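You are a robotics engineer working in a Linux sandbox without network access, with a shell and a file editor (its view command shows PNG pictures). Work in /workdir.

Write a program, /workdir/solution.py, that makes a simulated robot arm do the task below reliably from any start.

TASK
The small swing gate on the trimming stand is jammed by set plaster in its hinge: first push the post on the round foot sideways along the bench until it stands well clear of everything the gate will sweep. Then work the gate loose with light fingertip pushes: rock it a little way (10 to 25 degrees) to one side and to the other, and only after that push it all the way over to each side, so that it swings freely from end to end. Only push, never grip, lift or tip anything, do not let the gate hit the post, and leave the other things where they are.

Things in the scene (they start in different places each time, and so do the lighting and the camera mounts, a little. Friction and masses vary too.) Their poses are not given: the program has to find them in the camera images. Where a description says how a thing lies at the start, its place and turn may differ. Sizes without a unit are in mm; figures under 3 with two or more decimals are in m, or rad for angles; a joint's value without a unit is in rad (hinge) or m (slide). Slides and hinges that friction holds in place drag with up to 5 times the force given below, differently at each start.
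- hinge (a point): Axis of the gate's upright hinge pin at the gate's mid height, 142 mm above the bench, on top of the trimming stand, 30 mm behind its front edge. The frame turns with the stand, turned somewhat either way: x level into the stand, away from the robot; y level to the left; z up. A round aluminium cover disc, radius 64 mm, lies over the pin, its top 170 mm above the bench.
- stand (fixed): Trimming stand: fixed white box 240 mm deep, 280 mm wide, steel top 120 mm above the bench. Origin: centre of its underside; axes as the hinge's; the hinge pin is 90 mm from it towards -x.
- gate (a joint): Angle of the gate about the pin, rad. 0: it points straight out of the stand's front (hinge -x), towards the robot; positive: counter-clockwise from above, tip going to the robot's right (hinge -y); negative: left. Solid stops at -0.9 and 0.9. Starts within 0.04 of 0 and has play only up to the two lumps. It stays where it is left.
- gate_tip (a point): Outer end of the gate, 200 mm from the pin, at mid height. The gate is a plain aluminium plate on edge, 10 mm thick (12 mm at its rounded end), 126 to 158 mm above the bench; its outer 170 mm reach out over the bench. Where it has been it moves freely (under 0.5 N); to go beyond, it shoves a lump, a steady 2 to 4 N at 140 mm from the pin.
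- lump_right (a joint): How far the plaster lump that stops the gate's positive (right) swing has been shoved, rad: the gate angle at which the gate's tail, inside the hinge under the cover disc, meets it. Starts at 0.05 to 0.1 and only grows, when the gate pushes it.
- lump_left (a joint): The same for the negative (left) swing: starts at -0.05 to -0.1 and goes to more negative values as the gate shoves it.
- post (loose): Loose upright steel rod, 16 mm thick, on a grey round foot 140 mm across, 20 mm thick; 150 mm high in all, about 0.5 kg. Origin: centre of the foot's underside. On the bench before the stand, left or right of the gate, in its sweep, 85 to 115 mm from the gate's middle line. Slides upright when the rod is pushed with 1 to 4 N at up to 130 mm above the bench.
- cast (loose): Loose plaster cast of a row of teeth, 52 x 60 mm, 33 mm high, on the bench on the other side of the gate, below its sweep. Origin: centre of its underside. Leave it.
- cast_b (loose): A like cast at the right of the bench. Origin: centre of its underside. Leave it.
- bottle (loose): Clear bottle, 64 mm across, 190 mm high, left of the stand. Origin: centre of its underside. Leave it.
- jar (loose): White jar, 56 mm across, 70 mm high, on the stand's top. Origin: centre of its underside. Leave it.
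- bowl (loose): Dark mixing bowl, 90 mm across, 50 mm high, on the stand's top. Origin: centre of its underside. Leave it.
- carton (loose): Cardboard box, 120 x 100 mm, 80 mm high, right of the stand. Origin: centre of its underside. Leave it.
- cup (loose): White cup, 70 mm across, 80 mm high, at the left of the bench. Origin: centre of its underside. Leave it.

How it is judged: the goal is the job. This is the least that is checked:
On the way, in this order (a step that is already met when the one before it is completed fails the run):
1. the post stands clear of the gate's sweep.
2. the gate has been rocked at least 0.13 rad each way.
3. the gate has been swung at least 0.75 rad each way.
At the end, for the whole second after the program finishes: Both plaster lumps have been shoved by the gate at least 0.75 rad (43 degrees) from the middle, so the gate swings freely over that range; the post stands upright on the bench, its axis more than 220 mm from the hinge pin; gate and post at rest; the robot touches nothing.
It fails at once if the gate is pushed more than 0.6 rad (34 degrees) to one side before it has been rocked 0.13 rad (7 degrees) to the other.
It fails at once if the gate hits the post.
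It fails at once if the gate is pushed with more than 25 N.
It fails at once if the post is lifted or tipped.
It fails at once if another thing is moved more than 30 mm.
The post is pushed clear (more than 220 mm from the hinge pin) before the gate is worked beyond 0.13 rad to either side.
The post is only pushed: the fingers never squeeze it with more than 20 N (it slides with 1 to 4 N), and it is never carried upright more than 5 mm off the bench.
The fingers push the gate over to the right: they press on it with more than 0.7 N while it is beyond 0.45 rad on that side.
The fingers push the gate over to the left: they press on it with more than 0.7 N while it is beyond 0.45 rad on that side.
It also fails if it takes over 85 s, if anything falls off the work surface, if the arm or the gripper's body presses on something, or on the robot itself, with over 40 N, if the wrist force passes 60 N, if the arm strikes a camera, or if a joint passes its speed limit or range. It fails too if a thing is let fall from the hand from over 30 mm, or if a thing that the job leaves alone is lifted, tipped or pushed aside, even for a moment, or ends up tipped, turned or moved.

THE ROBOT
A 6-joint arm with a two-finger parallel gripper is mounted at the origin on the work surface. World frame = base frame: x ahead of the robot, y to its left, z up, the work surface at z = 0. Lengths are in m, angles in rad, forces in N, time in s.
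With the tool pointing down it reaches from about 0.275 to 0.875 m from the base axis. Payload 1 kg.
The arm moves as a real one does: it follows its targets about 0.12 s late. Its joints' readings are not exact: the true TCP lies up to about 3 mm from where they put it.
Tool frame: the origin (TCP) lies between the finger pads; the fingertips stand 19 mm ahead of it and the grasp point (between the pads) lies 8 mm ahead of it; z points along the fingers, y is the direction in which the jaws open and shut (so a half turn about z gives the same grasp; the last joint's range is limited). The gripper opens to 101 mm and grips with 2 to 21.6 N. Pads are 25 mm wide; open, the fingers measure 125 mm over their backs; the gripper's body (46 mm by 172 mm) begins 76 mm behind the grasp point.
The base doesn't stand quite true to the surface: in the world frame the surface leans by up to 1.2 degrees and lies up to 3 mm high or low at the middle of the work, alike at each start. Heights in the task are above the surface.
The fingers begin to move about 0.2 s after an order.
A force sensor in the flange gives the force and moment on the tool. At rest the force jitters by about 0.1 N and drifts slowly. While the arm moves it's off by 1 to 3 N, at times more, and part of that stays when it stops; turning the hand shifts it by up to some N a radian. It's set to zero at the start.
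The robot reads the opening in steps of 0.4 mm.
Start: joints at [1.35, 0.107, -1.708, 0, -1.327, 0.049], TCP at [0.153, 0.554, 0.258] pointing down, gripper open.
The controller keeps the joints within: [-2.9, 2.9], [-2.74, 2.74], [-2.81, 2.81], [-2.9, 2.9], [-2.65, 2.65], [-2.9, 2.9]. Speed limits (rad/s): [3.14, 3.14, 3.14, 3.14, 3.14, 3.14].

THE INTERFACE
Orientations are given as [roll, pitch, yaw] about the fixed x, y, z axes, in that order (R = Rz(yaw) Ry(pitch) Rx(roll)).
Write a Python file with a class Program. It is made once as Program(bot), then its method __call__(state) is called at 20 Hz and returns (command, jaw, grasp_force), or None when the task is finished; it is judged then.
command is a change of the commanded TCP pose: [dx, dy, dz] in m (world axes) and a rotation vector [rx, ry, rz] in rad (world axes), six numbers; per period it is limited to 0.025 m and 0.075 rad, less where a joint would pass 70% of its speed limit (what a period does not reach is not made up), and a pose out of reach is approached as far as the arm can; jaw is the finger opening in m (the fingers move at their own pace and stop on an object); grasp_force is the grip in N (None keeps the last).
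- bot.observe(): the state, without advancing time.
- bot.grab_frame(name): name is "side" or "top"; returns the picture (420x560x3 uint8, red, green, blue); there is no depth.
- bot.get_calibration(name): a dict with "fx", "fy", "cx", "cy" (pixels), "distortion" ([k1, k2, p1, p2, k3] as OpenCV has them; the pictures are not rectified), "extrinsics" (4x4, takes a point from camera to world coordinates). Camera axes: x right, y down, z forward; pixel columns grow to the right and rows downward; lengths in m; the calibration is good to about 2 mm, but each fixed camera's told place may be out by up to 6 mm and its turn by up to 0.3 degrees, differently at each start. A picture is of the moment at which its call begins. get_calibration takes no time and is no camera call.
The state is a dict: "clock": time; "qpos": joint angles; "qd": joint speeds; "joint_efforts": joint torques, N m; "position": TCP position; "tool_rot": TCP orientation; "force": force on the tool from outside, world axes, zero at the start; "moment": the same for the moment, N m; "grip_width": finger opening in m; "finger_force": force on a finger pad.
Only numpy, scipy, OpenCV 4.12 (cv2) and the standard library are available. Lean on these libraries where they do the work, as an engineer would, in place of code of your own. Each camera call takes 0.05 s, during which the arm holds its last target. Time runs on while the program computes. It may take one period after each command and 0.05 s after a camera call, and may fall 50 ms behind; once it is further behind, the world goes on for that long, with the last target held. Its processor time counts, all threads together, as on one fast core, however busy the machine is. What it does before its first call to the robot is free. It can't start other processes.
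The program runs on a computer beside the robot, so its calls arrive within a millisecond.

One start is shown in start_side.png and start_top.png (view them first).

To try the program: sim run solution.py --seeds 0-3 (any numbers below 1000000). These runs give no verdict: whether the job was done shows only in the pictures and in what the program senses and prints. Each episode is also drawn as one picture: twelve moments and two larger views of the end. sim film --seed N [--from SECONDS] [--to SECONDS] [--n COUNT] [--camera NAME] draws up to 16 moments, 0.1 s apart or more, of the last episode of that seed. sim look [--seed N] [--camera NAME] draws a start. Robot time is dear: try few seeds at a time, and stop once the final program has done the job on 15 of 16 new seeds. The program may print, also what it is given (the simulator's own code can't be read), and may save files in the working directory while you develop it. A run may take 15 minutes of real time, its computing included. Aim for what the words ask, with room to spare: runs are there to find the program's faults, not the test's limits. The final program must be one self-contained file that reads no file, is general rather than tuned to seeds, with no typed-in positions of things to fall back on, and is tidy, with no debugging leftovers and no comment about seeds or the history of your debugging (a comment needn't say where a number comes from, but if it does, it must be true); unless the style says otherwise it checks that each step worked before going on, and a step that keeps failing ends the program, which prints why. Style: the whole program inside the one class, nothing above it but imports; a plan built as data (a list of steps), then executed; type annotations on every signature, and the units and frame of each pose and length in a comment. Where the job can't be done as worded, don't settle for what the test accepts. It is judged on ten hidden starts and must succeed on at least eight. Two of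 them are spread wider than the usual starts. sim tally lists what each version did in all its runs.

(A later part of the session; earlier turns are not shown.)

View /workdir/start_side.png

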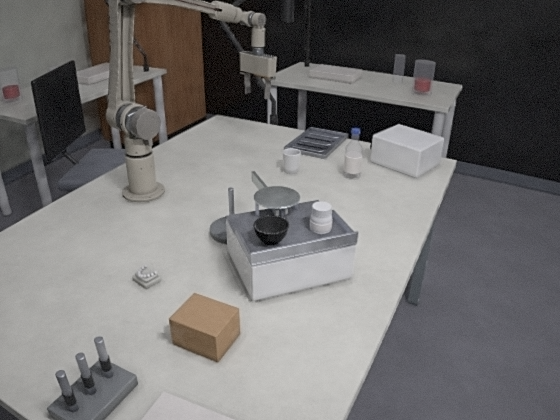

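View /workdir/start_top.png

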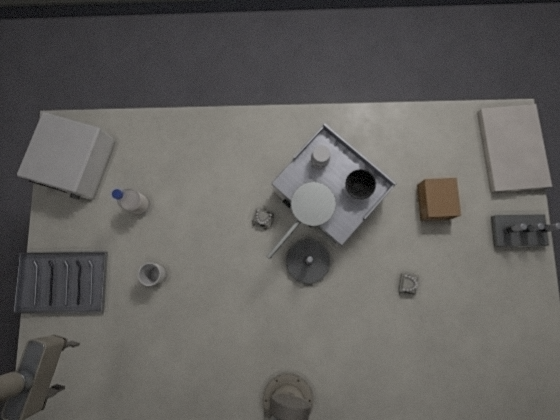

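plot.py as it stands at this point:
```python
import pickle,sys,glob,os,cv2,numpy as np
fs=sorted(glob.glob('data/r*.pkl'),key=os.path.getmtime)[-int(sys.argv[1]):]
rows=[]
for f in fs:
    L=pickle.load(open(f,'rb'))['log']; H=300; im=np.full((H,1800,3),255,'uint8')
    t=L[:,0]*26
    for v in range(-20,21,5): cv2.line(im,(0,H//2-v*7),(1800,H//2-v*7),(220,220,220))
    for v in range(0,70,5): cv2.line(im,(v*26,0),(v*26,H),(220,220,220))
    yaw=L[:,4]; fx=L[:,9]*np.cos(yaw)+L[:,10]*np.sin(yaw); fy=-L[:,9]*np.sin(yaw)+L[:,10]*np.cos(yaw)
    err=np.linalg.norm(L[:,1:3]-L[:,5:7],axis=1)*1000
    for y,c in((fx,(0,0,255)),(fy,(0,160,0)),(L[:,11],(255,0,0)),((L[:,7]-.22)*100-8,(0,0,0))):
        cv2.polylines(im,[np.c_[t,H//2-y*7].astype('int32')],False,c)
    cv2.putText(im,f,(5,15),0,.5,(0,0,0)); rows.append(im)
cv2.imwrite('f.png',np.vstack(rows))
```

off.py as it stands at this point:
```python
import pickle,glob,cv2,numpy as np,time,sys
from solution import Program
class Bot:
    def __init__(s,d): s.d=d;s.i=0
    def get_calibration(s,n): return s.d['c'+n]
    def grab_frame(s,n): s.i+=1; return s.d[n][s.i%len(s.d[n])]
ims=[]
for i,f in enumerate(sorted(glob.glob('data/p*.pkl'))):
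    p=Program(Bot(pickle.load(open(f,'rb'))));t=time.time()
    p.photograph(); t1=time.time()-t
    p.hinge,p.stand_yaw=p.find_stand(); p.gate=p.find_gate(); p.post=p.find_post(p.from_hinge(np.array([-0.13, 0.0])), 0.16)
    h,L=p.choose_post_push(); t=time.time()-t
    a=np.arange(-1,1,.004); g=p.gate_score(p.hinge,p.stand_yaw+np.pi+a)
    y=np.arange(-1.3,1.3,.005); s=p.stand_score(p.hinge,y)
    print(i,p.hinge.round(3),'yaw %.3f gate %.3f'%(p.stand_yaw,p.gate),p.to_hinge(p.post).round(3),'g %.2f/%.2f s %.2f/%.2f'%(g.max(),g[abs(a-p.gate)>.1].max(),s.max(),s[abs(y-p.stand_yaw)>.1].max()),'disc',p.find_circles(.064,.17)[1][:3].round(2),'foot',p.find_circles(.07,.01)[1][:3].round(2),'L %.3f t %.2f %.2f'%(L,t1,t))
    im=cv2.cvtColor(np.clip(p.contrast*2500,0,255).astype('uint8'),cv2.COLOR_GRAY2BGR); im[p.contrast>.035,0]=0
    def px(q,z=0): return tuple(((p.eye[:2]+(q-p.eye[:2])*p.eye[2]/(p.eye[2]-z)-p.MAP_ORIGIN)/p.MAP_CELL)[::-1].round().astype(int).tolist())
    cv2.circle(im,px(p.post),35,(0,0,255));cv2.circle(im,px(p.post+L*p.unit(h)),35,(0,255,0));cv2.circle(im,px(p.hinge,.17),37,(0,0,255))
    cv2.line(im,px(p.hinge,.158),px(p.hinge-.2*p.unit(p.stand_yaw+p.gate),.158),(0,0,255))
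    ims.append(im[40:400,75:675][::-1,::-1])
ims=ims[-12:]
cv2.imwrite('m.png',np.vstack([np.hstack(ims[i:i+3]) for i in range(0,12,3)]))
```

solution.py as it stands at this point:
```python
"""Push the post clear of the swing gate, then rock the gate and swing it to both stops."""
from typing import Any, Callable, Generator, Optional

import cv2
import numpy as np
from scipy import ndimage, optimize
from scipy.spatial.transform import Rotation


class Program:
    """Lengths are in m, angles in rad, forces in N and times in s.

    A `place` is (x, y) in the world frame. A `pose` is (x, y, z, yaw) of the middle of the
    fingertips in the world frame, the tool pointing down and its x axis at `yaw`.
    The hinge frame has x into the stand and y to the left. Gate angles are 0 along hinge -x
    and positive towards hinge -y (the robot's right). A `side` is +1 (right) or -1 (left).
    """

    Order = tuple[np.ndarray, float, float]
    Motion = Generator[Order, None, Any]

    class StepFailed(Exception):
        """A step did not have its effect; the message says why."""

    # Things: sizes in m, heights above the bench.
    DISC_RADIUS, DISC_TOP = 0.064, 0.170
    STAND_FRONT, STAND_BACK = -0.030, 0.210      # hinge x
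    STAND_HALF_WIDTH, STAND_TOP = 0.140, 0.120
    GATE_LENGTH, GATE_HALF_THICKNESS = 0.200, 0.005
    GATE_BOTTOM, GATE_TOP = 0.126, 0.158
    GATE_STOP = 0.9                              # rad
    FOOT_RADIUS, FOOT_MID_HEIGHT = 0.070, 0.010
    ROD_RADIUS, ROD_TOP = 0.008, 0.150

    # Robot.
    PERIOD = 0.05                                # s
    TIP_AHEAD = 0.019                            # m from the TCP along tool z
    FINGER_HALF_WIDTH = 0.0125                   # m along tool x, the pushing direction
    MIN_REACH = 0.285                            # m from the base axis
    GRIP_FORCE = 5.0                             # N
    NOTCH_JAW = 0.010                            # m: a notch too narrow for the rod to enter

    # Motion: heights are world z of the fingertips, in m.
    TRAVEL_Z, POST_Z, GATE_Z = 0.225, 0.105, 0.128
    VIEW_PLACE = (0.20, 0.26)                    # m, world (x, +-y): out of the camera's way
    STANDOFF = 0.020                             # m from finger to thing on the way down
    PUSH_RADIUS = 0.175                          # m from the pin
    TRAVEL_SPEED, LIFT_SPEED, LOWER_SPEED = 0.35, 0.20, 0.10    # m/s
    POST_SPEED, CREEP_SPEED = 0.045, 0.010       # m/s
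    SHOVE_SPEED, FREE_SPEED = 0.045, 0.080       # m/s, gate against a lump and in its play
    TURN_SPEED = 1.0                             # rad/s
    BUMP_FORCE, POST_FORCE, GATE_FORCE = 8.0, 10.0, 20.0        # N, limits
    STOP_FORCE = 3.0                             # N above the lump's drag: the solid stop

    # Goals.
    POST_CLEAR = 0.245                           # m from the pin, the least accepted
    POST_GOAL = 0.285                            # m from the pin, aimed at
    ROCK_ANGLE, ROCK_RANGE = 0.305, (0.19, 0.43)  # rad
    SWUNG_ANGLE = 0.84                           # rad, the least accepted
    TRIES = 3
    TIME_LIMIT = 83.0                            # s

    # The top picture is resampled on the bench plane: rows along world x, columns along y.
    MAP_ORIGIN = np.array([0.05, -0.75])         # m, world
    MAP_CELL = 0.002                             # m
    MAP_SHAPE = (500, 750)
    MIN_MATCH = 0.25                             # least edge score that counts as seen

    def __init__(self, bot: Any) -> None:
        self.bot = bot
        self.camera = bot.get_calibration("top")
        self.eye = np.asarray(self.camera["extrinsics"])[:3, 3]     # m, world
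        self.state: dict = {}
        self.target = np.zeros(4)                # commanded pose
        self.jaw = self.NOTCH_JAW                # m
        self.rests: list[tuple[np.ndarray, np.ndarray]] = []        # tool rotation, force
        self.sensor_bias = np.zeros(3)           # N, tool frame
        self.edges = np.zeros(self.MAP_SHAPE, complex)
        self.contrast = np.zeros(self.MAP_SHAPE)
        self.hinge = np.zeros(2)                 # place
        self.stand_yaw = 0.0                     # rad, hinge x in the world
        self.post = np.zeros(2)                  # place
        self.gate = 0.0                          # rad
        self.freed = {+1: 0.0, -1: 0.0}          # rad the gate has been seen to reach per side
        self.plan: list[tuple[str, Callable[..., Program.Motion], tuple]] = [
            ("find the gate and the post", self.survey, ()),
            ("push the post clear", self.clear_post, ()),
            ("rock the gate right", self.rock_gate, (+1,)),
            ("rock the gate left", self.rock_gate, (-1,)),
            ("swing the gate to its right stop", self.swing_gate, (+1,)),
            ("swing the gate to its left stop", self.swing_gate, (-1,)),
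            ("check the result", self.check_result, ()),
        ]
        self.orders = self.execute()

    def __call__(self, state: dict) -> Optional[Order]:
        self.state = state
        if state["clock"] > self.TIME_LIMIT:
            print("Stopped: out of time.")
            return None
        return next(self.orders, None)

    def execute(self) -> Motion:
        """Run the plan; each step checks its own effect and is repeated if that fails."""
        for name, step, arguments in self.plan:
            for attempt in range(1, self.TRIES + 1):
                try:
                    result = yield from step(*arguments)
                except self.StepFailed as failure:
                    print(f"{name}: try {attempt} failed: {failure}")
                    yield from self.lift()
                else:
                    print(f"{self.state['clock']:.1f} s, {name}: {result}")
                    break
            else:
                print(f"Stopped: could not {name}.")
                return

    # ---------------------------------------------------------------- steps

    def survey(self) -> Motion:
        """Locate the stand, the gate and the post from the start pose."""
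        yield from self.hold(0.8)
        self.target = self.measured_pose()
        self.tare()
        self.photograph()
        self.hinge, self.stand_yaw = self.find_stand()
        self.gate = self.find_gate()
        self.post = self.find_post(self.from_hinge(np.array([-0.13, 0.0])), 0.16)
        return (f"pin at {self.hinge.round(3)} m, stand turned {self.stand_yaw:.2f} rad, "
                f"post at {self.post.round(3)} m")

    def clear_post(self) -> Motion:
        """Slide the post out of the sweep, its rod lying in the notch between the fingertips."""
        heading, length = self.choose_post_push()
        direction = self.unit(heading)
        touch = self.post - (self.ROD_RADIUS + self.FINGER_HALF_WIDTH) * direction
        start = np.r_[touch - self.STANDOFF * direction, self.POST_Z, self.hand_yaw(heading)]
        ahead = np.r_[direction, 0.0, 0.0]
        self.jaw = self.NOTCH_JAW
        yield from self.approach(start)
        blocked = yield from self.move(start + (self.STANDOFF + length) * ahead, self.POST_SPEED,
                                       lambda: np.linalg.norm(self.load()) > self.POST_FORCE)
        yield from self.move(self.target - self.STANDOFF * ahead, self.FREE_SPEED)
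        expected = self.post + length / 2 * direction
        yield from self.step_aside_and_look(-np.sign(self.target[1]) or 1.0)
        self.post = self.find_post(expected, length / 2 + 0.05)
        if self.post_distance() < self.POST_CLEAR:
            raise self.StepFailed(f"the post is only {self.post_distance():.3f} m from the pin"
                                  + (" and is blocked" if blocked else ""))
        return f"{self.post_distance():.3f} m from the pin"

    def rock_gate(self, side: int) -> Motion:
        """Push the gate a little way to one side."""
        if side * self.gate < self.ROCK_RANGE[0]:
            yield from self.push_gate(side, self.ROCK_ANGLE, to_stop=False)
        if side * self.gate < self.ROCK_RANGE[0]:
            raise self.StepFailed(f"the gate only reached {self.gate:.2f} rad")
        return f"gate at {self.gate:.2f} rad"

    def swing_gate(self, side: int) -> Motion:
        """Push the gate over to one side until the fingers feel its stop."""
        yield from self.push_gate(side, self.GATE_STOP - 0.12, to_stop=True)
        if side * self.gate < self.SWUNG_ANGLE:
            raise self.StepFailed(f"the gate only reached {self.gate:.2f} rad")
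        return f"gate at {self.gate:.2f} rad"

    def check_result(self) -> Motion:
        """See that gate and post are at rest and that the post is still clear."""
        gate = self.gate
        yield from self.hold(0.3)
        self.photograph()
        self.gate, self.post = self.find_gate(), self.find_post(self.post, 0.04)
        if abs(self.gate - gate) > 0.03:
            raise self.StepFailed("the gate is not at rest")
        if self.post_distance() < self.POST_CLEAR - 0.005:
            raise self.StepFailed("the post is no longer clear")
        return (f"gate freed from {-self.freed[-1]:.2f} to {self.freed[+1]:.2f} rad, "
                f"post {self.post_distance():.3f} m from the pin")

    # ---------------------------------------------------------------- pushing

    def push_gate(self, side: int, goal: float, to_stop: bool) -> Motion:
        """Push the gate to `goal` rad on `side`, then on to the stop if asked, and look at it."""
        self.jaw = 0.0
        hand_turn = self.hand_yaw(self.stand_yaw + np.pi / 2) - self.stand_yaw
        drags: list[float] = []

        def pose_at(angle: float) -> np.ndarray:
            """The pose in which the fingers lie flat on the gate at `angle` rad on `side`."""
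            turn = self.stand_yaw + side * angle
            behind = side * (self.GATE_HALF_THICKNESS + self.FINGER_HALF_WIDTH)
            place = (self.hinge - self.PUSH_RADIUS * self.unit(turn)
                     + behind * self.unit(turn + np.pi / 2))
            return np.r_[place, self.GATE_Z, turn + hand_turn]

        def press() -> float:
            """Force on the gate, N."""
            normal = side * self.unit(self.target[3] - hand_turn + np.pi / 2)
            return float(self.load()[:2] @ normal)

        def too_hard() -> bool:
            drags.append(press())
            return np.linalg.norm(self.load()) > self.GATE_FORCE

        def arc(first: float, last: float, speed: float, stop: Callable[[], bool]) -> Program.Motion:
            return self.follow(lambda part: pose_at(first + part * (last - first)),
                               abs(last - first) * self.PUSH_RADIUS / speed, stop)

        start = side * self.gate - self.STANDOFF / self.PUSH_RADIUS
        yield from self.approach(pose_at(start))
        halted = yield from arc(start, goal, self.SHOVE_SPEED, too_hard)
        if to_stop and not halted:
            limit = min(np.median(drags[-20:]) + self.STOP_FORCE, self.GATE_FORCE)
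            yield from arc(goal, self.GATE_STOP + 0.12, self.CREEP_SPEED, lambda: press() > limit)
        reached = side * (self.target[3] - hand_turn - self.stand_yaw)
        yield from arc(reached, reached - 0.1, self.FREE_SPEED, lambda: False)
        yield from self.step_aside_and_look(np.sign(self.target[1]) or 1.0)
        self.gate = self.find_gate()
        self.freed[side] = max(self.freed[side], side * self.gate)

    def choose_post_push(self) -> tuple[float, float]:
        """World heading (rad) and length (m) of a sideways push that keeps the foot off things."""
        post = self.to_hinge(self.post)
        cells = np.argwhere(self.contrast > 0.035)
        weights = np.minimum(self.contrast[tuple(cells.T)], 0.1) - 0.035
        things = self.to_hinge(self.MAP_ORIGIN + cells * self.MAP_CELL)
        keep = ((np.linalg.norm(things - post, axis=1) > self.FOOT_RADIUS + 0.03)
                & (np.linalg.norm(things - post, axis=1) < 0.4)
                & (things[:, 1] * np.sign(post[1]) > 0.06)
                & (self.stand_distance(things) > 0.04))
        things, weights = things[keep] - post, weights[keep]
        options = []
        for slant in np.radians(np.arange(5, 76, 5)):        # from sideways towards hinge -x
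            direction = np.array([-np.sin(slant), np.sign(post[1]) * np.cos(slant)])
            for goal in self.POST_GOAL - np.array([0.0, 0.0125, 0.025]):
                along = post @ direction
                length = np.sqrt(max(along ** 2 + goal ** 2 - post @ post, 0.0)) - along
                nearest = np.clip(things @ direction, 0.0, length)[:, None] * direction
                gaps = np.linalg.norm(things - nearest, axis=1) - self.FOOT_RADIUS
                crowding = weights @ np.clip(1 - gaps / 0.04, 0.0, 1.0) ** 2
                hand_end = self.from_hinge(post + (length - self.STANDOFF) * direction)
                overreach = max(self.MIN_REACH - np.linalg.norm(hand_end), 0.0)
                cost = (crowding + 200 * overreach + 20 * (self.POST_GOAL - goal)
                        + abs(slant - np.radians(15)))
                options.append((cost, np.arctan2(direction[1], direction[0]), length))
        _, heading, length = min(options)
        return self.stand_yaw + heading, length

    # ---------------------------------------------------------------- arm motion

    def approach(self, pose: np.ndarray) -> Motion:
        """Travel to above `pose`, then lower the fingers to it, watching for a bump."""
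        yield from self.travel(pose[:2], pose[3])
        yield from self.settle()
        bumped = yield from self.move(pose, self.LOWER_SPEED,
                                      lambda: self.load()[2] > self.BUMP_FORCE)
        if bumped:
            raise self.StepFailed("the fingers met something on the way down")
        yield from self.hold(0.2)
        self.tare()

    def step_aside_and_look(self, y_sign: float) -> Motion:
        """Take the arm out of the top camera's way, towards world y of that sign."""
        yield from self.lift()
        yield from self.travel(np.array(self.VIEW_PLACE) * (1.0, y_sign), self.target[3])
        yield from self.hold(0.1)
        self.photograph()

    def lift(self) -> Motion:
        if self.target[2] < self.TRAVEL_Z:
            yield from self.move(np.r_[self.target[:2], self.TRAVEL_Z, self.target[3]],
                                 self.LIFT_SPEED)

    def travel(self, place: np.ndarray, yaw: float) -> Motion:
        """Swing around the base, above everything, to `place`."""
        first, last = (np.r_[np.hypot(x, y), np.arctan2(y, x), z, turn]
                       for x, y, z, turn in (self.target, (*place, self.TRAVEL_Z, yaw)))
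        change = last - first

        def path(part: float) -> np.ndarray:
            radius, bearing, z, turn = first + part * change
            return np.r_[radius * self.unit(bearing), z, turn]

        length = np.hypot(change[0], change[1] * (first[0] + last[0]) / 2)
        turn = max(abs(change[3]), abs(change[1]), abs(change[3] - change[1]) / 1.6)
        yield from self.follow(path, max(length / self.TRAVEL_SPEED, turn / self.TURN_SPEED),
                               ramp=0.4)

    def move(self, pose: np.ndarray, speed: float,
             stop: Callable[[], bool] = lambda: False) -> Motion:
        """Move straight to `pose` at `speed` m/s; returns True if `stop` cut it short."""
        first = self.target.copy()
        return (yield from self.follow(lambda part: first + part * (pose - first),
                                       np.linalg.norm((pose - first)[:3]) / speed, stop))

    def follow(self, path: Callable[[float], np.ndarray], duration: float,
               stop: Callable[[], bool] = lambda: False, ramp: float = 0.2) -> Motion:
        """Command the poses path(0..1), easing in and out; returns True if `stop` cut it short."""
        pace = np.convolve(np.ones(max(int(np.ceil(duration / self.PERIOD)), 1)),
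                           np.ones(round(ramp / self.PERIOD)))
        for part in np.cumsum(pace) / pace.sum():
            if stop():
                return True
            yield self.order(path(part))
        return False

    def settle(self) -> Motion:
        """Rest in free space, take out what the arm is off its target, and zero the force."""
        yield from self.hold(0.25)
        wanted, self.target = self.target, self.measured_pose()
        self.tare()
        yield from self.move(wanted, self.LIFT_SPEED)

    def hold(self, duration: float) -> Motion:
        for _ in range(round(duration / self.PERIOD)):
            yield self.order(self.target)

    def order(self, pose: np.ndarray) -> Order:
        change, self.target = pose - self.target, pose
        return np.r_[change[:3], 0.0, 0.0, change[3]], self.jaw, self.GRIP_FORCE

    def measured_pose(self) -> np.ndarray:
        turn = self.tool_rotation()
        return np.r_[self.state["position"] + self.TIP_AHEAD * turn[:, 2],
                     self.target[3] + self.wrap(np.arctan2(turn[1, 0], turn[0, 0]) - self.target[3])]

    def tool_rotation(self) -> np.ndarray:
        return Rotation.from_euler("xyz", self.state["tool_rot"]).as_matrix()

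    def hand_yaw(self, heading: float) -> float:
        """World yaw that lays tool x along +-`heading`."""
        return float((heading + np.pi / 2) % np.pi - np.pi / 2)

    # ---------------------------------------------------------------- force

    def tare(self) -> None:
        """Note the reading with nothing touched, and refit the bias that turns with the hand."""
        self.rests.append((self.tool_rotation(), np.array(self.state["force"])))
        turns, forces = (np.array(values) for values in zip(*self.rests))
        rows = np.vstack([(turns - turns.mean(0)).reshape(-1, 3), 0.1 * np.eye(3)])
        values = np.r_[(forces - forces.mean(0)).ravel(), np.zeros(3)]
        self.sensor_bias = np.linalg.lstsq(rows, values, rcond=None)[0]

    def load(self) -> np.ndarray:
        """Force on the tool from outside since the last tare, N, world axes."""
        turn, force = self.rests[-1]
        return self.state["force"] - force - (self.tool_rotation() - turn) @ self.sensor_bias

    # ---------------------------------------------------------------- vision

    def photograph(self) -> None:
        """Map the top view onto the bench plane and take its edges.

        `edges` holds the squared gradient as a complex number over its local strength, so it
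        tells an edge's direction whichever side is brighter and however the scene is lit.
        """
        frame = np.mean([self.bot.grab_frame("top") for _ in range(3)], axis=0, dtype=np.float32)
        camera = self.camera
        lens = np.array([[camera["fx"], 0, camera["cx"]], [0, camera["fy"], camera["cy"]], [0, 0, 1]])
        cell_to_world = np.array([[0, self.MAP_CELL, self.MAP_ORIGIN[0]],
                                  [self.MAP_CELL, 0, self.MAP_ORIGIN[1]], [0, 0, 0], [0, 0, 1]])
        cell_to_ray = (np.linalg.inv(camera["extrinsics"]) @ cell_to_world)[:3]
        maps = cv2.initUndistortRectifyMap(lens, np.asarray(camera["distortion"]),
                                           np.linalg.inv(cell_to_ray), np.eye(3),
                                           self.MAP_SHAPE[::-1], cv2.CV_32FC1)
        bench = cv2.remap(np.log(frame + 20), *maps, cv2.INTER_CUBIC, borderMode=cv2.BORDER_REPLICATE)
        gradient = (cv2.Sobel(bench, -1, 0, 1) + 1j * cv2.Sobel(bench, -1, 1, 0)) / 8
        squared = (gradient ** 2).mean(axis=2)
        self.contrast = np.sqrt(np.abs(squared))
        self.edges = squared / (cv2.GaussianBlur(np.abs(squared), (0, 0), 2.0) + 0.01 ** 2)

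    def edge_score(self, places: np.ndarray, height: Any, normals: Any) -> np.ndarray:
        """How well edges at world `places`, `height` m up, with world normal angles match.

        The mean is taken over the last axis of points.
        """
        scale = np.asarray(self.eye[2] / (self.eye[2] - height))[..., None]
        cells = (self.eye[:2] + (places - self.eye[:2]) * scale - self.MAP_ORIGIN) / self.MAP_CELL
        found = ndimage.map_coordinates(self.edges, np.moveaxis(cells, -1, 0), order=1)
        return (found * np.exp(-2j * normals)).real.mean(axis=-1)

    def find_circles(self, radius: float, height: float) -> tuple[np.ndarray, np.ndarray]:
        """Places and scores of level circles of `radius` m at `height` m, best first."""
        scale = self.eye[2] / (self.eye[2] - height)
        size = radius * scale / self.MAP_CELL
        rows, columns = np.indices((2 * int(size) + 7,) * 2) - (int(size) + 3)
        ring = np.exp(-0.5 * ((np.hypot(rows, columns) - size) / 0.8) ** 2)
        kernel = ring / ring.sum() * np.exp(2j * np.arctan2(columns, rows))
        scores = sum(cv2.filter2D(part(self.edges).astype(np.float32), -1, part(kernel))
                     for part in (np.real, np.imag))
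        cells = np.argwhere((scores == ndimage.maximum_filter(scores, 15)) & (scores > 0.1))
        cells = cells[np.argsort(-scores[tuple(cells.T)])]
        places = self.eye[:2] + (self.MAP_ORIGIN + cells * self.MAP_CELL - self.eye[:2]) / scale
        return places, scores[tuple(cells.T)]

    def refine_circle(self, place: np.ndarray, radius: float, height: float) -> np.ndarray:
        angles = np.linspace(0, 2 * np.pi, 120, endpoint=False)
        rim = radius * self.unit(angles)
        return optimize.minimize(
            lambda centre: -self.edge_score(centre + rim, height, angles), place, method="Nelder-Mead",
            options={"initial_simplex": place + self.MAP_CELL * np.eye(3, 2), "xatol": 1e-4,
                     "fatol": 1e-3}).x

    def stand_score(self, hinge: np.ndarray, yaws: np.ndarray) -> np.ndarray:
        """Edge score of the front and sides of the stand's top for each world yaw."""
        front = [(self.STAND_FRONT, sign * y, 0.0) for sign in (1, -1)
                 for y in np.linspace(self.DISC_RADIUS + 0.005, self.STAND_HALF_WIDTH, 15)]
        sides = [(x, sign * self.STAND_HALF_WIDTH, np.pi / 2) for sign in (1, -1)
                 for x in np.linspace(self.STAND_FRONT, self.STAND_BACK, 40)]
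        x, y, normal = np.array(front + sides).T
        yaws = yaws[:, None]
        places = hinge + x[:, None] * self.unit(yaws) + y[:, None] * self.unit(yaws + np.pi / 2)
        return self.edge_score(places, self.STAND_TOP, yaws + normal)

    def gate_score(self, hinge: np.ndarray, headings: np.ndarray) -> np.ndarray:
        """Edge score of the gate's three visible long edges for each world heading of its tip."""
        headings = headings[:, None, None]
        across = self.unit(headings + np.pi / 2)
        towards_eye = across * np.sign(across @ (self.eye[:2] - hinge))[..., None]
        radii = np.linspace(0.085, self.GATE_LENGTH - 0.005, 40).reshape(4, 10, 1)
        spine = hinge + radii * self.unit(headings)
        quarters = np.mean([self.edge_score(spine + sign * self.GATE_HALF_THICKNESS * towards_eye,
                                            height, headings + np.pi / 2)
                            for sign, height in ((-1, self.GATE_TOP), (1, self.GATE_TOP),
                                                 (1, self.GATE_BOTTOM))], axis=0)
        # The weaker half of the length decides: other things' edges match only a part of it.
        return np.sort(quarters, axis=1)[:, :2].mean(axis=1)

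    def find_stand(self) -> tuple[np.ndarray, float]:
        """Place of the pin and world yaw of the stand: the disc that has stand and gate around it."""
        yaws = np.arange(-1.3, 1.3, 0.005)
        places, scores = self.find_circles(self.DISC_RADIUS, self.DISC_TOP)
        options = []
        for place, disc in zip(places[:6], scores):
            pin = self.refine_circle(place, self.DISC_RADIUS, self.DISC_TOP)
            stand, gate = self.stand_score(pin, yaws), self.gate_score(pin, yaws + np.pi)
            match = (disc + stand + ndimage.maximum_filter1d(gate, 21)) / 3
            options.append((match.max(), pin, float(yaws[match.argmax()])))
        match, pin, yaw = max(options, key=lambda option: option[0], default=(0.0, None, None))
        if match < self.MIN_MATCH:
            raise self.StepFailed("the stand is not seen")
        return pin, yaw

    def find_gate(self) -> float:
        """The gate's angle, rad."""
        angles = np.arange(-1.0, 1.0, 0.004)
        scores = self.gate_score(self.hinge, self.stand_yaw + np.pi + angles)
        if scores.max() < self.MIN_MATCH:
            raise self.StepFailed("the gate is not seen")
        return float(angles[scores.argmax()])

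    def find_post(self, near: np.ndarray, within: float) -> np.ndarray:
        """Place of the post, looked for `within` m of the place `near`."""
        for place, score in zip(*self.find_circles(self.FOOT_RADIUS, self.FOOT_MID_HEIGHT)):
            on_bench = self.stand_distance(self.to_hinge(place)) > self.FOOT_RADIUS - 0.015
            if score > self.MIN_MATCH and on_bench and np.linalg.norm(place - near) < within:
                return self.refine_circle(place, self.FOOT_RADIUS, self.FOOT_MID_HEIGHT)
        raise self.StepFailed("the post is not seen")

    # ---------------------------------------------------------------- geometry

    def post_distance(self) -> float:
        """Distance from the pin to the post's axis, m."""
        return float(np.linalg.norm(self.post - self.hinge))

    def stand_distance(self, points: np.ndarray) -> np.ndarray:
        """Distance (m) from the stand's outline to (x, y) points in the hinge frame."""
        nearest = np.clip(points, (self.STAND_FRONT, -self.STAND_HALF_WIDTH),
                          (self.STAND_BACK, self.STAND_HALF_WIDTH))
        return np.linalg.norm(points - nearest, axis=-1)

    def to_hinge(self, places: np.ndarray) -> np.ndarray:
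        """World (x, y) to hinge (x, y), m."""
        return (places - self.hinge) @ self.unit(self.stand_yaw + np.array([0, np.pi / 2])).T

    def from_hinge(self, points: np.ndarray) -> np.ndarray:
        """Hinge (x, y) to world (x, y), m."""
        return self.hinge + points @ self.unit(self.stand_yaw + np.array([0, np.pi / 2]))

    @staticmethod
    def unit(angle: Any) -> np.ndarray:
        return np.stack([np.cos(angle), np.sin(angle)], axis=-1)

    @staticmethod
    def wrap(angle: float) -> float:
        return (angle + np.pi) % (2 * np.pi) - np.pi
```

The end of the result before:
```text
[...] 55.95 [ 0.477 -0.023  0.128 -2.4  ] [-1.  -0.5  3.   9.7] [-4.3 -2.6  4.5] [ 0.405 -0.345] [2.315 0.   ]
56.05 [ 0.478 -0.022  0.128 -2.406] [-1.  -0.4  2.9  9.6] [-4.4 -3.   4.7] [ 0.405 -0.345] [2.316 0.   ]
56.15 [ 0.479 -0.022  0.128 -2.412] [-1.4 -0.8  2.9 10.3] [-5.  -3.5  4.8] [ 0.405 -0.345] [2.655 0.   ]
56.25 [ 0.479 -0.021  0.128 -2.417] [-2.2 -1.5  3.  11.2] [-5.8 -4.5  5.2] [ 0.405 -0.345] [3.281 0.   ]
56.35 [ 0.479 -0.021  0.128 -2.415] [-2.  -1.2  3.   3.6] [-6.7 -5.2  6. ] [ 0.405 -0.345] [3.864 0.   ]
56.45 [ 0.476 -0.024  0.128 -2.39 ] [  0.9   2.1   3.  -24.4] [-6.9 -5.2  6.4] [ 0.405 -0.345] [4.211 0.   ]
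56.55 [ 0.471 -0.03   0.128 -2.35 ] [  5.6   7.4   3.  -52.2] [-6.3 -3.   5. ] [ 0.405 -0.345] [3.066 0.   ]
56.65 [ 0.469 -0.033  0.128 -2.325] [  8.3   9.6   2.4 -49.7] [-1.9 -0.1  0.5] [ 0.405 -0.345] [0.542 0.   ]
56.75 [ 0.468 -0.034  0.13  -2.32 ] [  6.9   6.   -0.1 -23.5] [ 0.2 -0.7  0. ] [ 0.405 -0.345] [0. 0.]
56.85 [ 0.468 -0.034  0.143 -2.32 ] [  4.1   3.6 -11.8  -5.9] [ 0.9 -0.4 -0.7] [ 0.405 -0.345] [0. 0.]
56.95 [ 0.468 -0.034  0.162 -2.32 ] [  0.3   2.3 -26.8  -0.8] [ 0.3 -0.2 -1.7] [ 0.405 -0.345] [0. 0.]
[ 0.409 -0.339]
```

```bash
cd /workdir; python3 - <<'E'
s=open('solution.py').read()
def rep(a,b):
    global s
    assert s.count(a)==1,a
    s=s.replace(a,b)
def between(a,b,new):
    global s
    i=s.index(a); j=s.index(b,i); s=s[:i]+new+s[j:]

between('    def push_gate(','    def choose_post_push','''    def push_gate(self, side: int, goal: float, to_stop: bool) -> Motion:
        """Push the gate to `goal` rad on `side`, then on to its stop if asked, and look at it.

        Angles in here are counted towards `side`. The arm gives way under load, so the push
        ends on the measured angle and not on the commanded one.
        """
        hand_turn = self.hand_yaw(self.stand_yaw + np.pi / 2) - self.stand_yaw
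        behind = self.GATE_HALF_THICKNESS + self.FINGER_HALF_WIDTH
        height = self.GATE_Z
        presses: list[float] = []

        def pose_at(angle: float) -> np.ndarray:
            """The pose in which the fingers lie flat on the gate at `angle`."""
            turn = self.stand_yaw + side * angle
            place = (self.hinge - self.PUSH_RADIUS * self.unit(turn)
                     + side * behind * self.unit(turn + np.pi / 2))
            return np.r_[place, height, turn + hand_turn]

        def angle_of(pose: np.ndarray) -> float:
            """The angle of a gate that lies on the fingers in `pose`."""
            x, y = self.to_hinge(pose[:2])
            return float(np.arctan2(-side * y, -x) + np.arcsin(behind / np.hypot(x, y)))

        def feel() -> float:
            """The push on the gate, N; also yields up or down so as not to bear on its hinge."""
            nonlocal height
            load = self.load()
            if self.state["finger_force"] > self.TOUCH_FORCE:
                height = float(np.clip(height + self.YIELD_RATE * self.PERIOD * load[2],
                                       self.GATE_Z - 0.004, self.GATE_Z + 0.008))
            presses.append(side * load[:2] @ self.unit(self.target[3] - hand_turn + np.pi / 2))
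            return float(np.mean(presses[-2:]))

        def arc(last: float, speed: float, stop: Callable[[], bool]) -> Program.Motion:
            first = angle_of(self.target)
            return self.follow(lambda part: pose_at(first + part * (last - first)),
                               abs(last - first) * self.PUSH_RADIUS / speed, stop)

        self.jaw = 0.0
        goal += self.angle_error[side]
        yield from self.approach(pose_at(side * self.gate - self.STANDOFF / self.PUSH_RADIUS))
        lead = self.SHOVE_SPEED * self.ARM_LAG / self.PUSH_RADIUS
        yield from arc(goal + self.ARM_GIVE, self.SHOVE_SPEED,
                       lambda: feel() > self.GATE_FORCE or angle_of(self.measured_pose()) > goal - lead)
        if to_stop:
            limit = min(np.median(presses[-12:]) + self.STOP_FORCE, self.GATE_FORCE)
            yield from arc(self.GATE_STOP + 0.1 + self.ARM_GIVE, self.CREEP_SPEED,
                           lambda: feel() > limit)
        else:
            yield from self.hold(0.25)
        felt = angle_of(self.measured_pose())
        yield from arc(felt - 0.09, self.BACK_SPEED, lambda: False)
        yield from self.step_aside_and_look(self.target[1])
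        self.gate = self.find_gate(side * (felt - self.angle_error[side]))
        self.freed[side] = max(self.freed[side], side * self.gate)
        self.angle_error[side] = float(np.clip(felt - side * self.gate, -0.08, 0.08))

''')
rep("        self.plan:","        self.angle_error = {+1: 0.0, -1: 0.0}    # rad the fingers tell more than the camera\n        self.plan:")
rep("    SHOVE_SPEED, FREE_SPEED = 0.045, 0.080       # m/s, gate against a lump and in its play\n","    SHOVE_SPEED, BACK_SPEED = 0.055, 0.080       # m/s\n    YIELD_RATE = 0.002                           # m/s per N of vertical drag\n")
rep("self.FREE_SPEED","self.BACK_SPEED")
rep("PUSH_RADIUS = 0.175","PUSH_RADIUS = 0.180")
rep("8.0, 10.0, 20.0 ","8.0, 10.0, 21.0 ")
rep("    STOP_FORCE =","    TOUCH_FORCE = 0.1                            # N on a finger pad\n    STOP_FORCE =")
rep("    GRIP_FORCE =","    ARM_LAG = 0.15                               # s from an order to the motion\n    ARM_GIVE = 0.15                              # rad of gate angle the arm may give way\n    GRIP_FORCE =")
rep("self.step_aside_and_look(-np.sign(self.target[1]) or 1.0)","self.step_aside_and_look(self.hinge[1] - self.target[1])")
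rep("def step_aside_and_look(self, y_sign: float)","def step_aside_and_look(self, towards_y: float)")
rep("np.array(self.VIEW_PLACE) * (1.0, y_sign)","np.copysign(self.VIEW_PLACE, (1.0, towards_y))")
rep("self.gate = self.find_gate()\n        self.post","self.gate = self.find_gate(0.0)\n        self.post")
rep("self.find_gate(), self","self.find_gate(gate), self")
rep("cost = (crowding +","cost = (5 * crowding +")
rep("np.arange(5, 76, 5)","np.arange(5, 66, 5)")
between('    def find_gate(','    def find_post','''    def find_gate(self, expected: float) -> float:
        """The gate's angle, rad; of two like matches the one nearer to `expected` rad wins."""
        angles = np.arange(-1.0, 1.0, 0.004)
        scores = self.gate_score(self.hinge, self.stand_yaw + np.pi + angles)
        best = np.argmax(scores - 3 * np.clip(np.abs(angles - expected) - 0.05, 0.0, 0.1))
        if scores[best] < self.MIN_MATCH:
            raise self.StepFailed("the gate is not seen")
        return float(angles[best])

''')
rep('''        # The weaker half of the length decides: other things' edges match only a part of it.
        return np.sort(quarters, axis=1)[:, :2].mean(axis=1)
''','''        # The weaker quarters weigh most: other things' edges match only a part of the length.
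        return np.sort(quarters, axis=1) @ (0.35, 0.35, 0.2, 0.1)
''')
between('    def edge_score(','    def find_circles','''    def edge_score(self, places: np.ndarray, height: Any, normals: Any,
                   field: Optional[np.ndarray] = None) -> np.ndarray:
        """How well edges at world `places`, `height` m up, with world normal angles match.

        The mean is taken over the last axis of points, in `field` or else in `edges`.
        """
        scale = np.asarray(self.eye[2] / (self.eye[2] - height))[..., None]
        cells = (self.eye[:2] + (places - self.eye[:2]) * scale - self.MAP_ORIGIN) / self.MAP_CELL
        found = ndimage.map_coordinates(self.edges if field is None else field,
                                        np.moveaxis(cells, -1, 0), order=1)
        return (found * np.exp(-2j * normals)).real.mean(axis=-1)

''')
between('    def refine_circle(','    def stand_score','''    def refine_circle(self, place: np.ndarray, radius: float, bottom: float, top: float) -> np.ndarray:
        """Fit the outline of an upright cylinder between two heights (m), starting at `place`."""
        angles = np.linspace(0, 2 * np.pi, 120, endpoint=False)
        rim = radius * self.unit(angles)
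        heights = np.where(np.sum(rim * (self.eye[:2] - place - rim), axis=1) > 0, bottom, top)
        return optimize.minimize(
            lambda centre: -self.edge_score(centre + rim, heights, angles, self.strong_edges),
            place, method="Nelder-Mead",
            options={"initial_simplex": place + self.MAP_CELL * np.eye(3, 2), "xatol": 1e-4}).x

    def refine_stand_yaw(self, hinge: np.ndarray, yaw: float) -> float:
        """Fit the stand's world yaw to the directions of its edges, whatever their heights."""
        yaws = yaw + np.arange(-0.08, 0.08, 0.004)[:, None, None]
        shifts = np.arange(-0.012, 0.0125, 0.001)[:, None]
        parts = np.linspace(0.0, 1.0, 40)
        width = self.STAND_HALF_WIDTH - 0.005
        across = np.linspace(-width, width, 80)
        lines = [(self.STAND_FRONT + shifts, across[np.abs(across) > self.DISC_RADIUS], 0.0),
                 (self.STAND_BACK + shifts, across, 0.0)]
        lines += [(first + parts * (last - first), sign * self.STAND_HALF_WIDTH + shifts, np.pi / 2)
                  for sign in (1, -1) for first, last in ((-0.025, 0.06), (0.09, 0.2))]
        total = 0.0
        for x, y, normal in lines:
            places = (hinge + x[..., None] * self.unit(yaws)
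                      + y[..., None] * self.unit(yaws + np.pi / 2))
            total += self.edge_score(places, self.STAND_TOP, yaws + normal).max(axis=1)
        return float(yaws.ravel()[np.argmax(total)])

''')
rep("self.refine_circle(place, self.DISC_RADIUS, self.DISC_TOP)","self.refine_circle(place, self.DISC_RADIUS, self.DISC_TOP, self.DISC_TOP)")
rep("self.refine_circle(place, self.FOOT_RADIUS, self.FOOT_MID_HEIGHT)","self.refine_circle(place, self.FOOT_RADIUS, 0.0, self.FOOT_TOP)")
rep("self.find_circles(self.FOOT_RADIUS, self.FOOT_MID_HEIGHT)","self.find_circles(self.FOOT_RADIUS, self.FOOT_TOP / 2)")
rep("FOOT_RADIUS, FOOT_MID_HEIGHT = 0.070, 0.010","FOOT_RADIUS, FOOT_TOP = 0.070, 0.020")
rep("ROD_RADIUS, ROD_TOP = 0.008, 0.150","ROD_RADIUS = 0.008")
rep("return pin, yaw\n","return pin, self.refine_stand_yaw(pin, yaw)\n")
rep("        self.edges = squared /","        self.strong_edges = squared / (self.contrast + 0.01)\n        self.edges = squared /")
rep("        self.contrast = np.zeros","        self.strong_edges = np.zeros(self.MAP_SHAPE, complex)\n        self.contrast = np.zeros")
rep('''however the scene is lit.
''','''however the scene is lit.
        `strong_edges` is the same weighted by `contrast`, so soft shadows count for little.
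''')
open('solution.py','w').write(s)
E
sed -i 's/p.find_gate()/p.find_gate(0.)/' off.py; python3 off.py | cut -c1-88
cat > off2.py <<'E'
import pickle,glob,numpy as np,os,sys
from solution import Program
class Bot:
    def __init__(s,d): s.d=d;s.i=-1
    def get_calibration(s,n): return s.d['cam']
    def grab_frame(s,n): s.i+=1; return s.d['pics'][s.i]
for f in sorted(glob.glob('data/r*.pkl'),key=os.path.getmtime)[-int(sys.argv[1]):]:
    d=pickle.load(open(f,'rb'));p=Program(Bot(d));p.photograph();p.hinge,p.stand_yaw=p.find_stand();print(f,p.hinge.round(4),round(p.stand_yaw,3))
    for e in (0,.3,-.3,.9,-.9,-.9):
        p.photograph(); a=np.arange(-1,1,.004); g=p.gate_score(p.hinge,p.stand_yaw+np.pi+a); G=p.find_gate(e)
        h,y=p.find_stand()
        print('   ',h.round(4),round(y,3),'gate %.3f %.2f/%.2f'%(G,g.max(),g[abs(a-G)>.1].max()),p.find_post(d['log'][-1,19:21],.05).round(4))
E
python3 off2.py 1
```

View /workdir/m.png

```text
0 [ 0.624 -0.045] yaw -0.101 gate -0.004 [-0.12  -0.114] g 1.23/0.34 s 0.96/0.40 disc [1
1 [0.634 0.078] yaw -0.362 gate 0.024 [-0.121 -0.088] g 1.19/0.36 s 0.97/0.35 disc [1.27
2 [0.631 0.015] yaw -0.204 gate 0.032 [-0.123 -0.098] g 1.33/0.46 s 0.86/0.30 disc [1.17
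3 [0.592 0.104] yaw -0.371 gate -0.028 [-0.122  0.095] g 1.34/0.30 s 0.71/0.36 disc [1.2
4 [ 0.608 -0.14 ] yaw 0.071 gate 0.028 [-0.119 -0.113] g 1.28/0.51 s 1.06/0.31 disc [1.4
5 [ 0.641 -0.055] yaw -0.614 gate 0.020 [-0.112 -0.099] g 1.09/0.32 s 0.97/0.31 disc [1.
6 [ 0.631 -0.042] yaw -0.079 gate -0.012 [-0.118  0.101] g 1.00/0.33 s 1.11/0.36 disc [1
7 [0.62  0.197] yaw 0.086 gate -0.032 [-0.121 -0.102] g 1.64/0.36 s 1.41/0.52 disc [1.38
8 [0.62  0.071] yaw 0.221 gate 0.036 [-0.119  0.097] g 0.92/0.44 s 1.01/0.32 disc [1.32 
9 [ 0.57 -0.14] yaw 0.317 gate 0.068 [-0.119  0.111] g 0.85/0.31 s 0.77/0.34 disc [1.23 
10 [ 0.663 -0.05 ] yaw -0.168 gate -0.020 [-0.121 -0.086] g 0.72/0.68 s 0.99/0.30 disc [
11 [0.596 0.078] yaw -0.567 gate -0.016 [-0.124  0.113] g 0.91/0.55 s 0.85/0.44 disc [1.
data/r0.608_-0.140.pkl [ 0.6085 -0.1403] 0.071
    [ 0.6085 -0.1402] 0.071 gate 0.028 1.26/0.28 [ 0.4032 -0.3427]
    [ 0.6083 -0.1402] 0.265 gate 0.300 1.20/0.36 [ 0.408 -0.34 ]
    [ 0.6083 -0.1403] -0.074 gate -0.244 0.94/0.25 [ 0.4086 -0.3386]
    [ 0.6083 -0.1402] 0.912 gate 0.892 1.39/0.42 [ 0.4086 -0.3388]
    [ 0.6083 -0.1402] -0.918 gate -0.904 1.15/0.20 [ 0.4087 -0.3391]
    [ 0.6084 -0.1402] -0.925 gate -0.904 1.13/0.24 [ 0.4086 -0.3389]
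```

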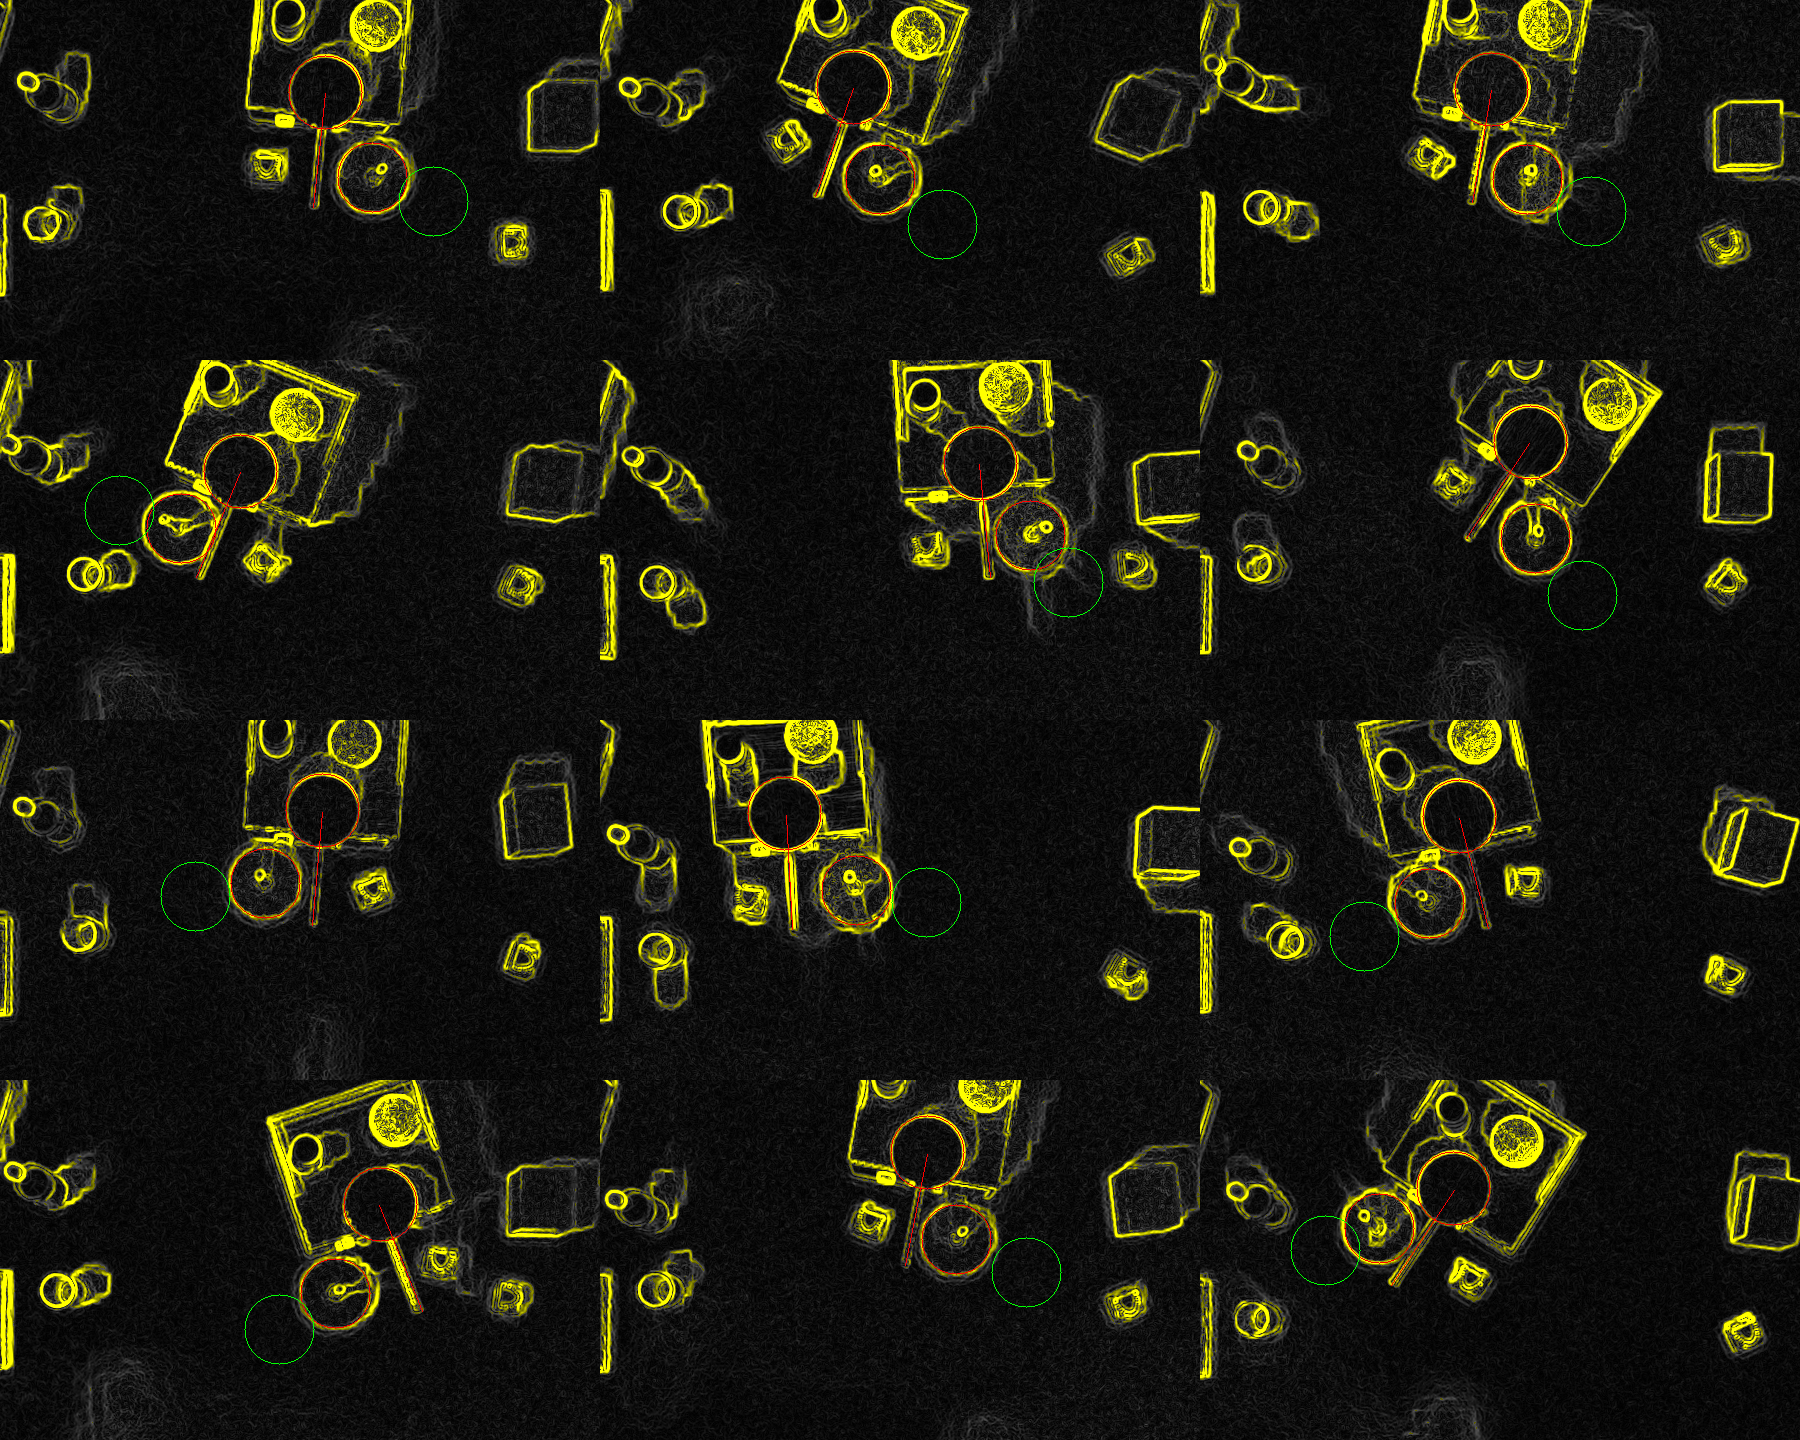

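```bash
cd /workdir; python3 - <<'E'
import pickle,glob,cv2,numpy as np
from solution import Program
class Bot:
    def __init__(s,d): s.d=d;s.i=-1
    def get_calibration(s,n): return s.d['cam']
    def grab_frame(s,n): s.i+=1; return s.d['pics'][s.i]
r=pickle.load(open(glob.glob('data/r*.pkl')[0],'rb'))
P=np.array(r['pics'],float)
c=[cv2.resize(np.clip((P[i:i+3].mean(0)[225:295,360:445]-30)*2.3,0,255).astype('uint8')[...,::-1],None,fx=7,fy=7,interpolation=cv2.INTER_NEAREST) for i in (3,6,15)]
cv2.imwrite('m.png',np.hstack(c))
E
```

View /workdir/m.png

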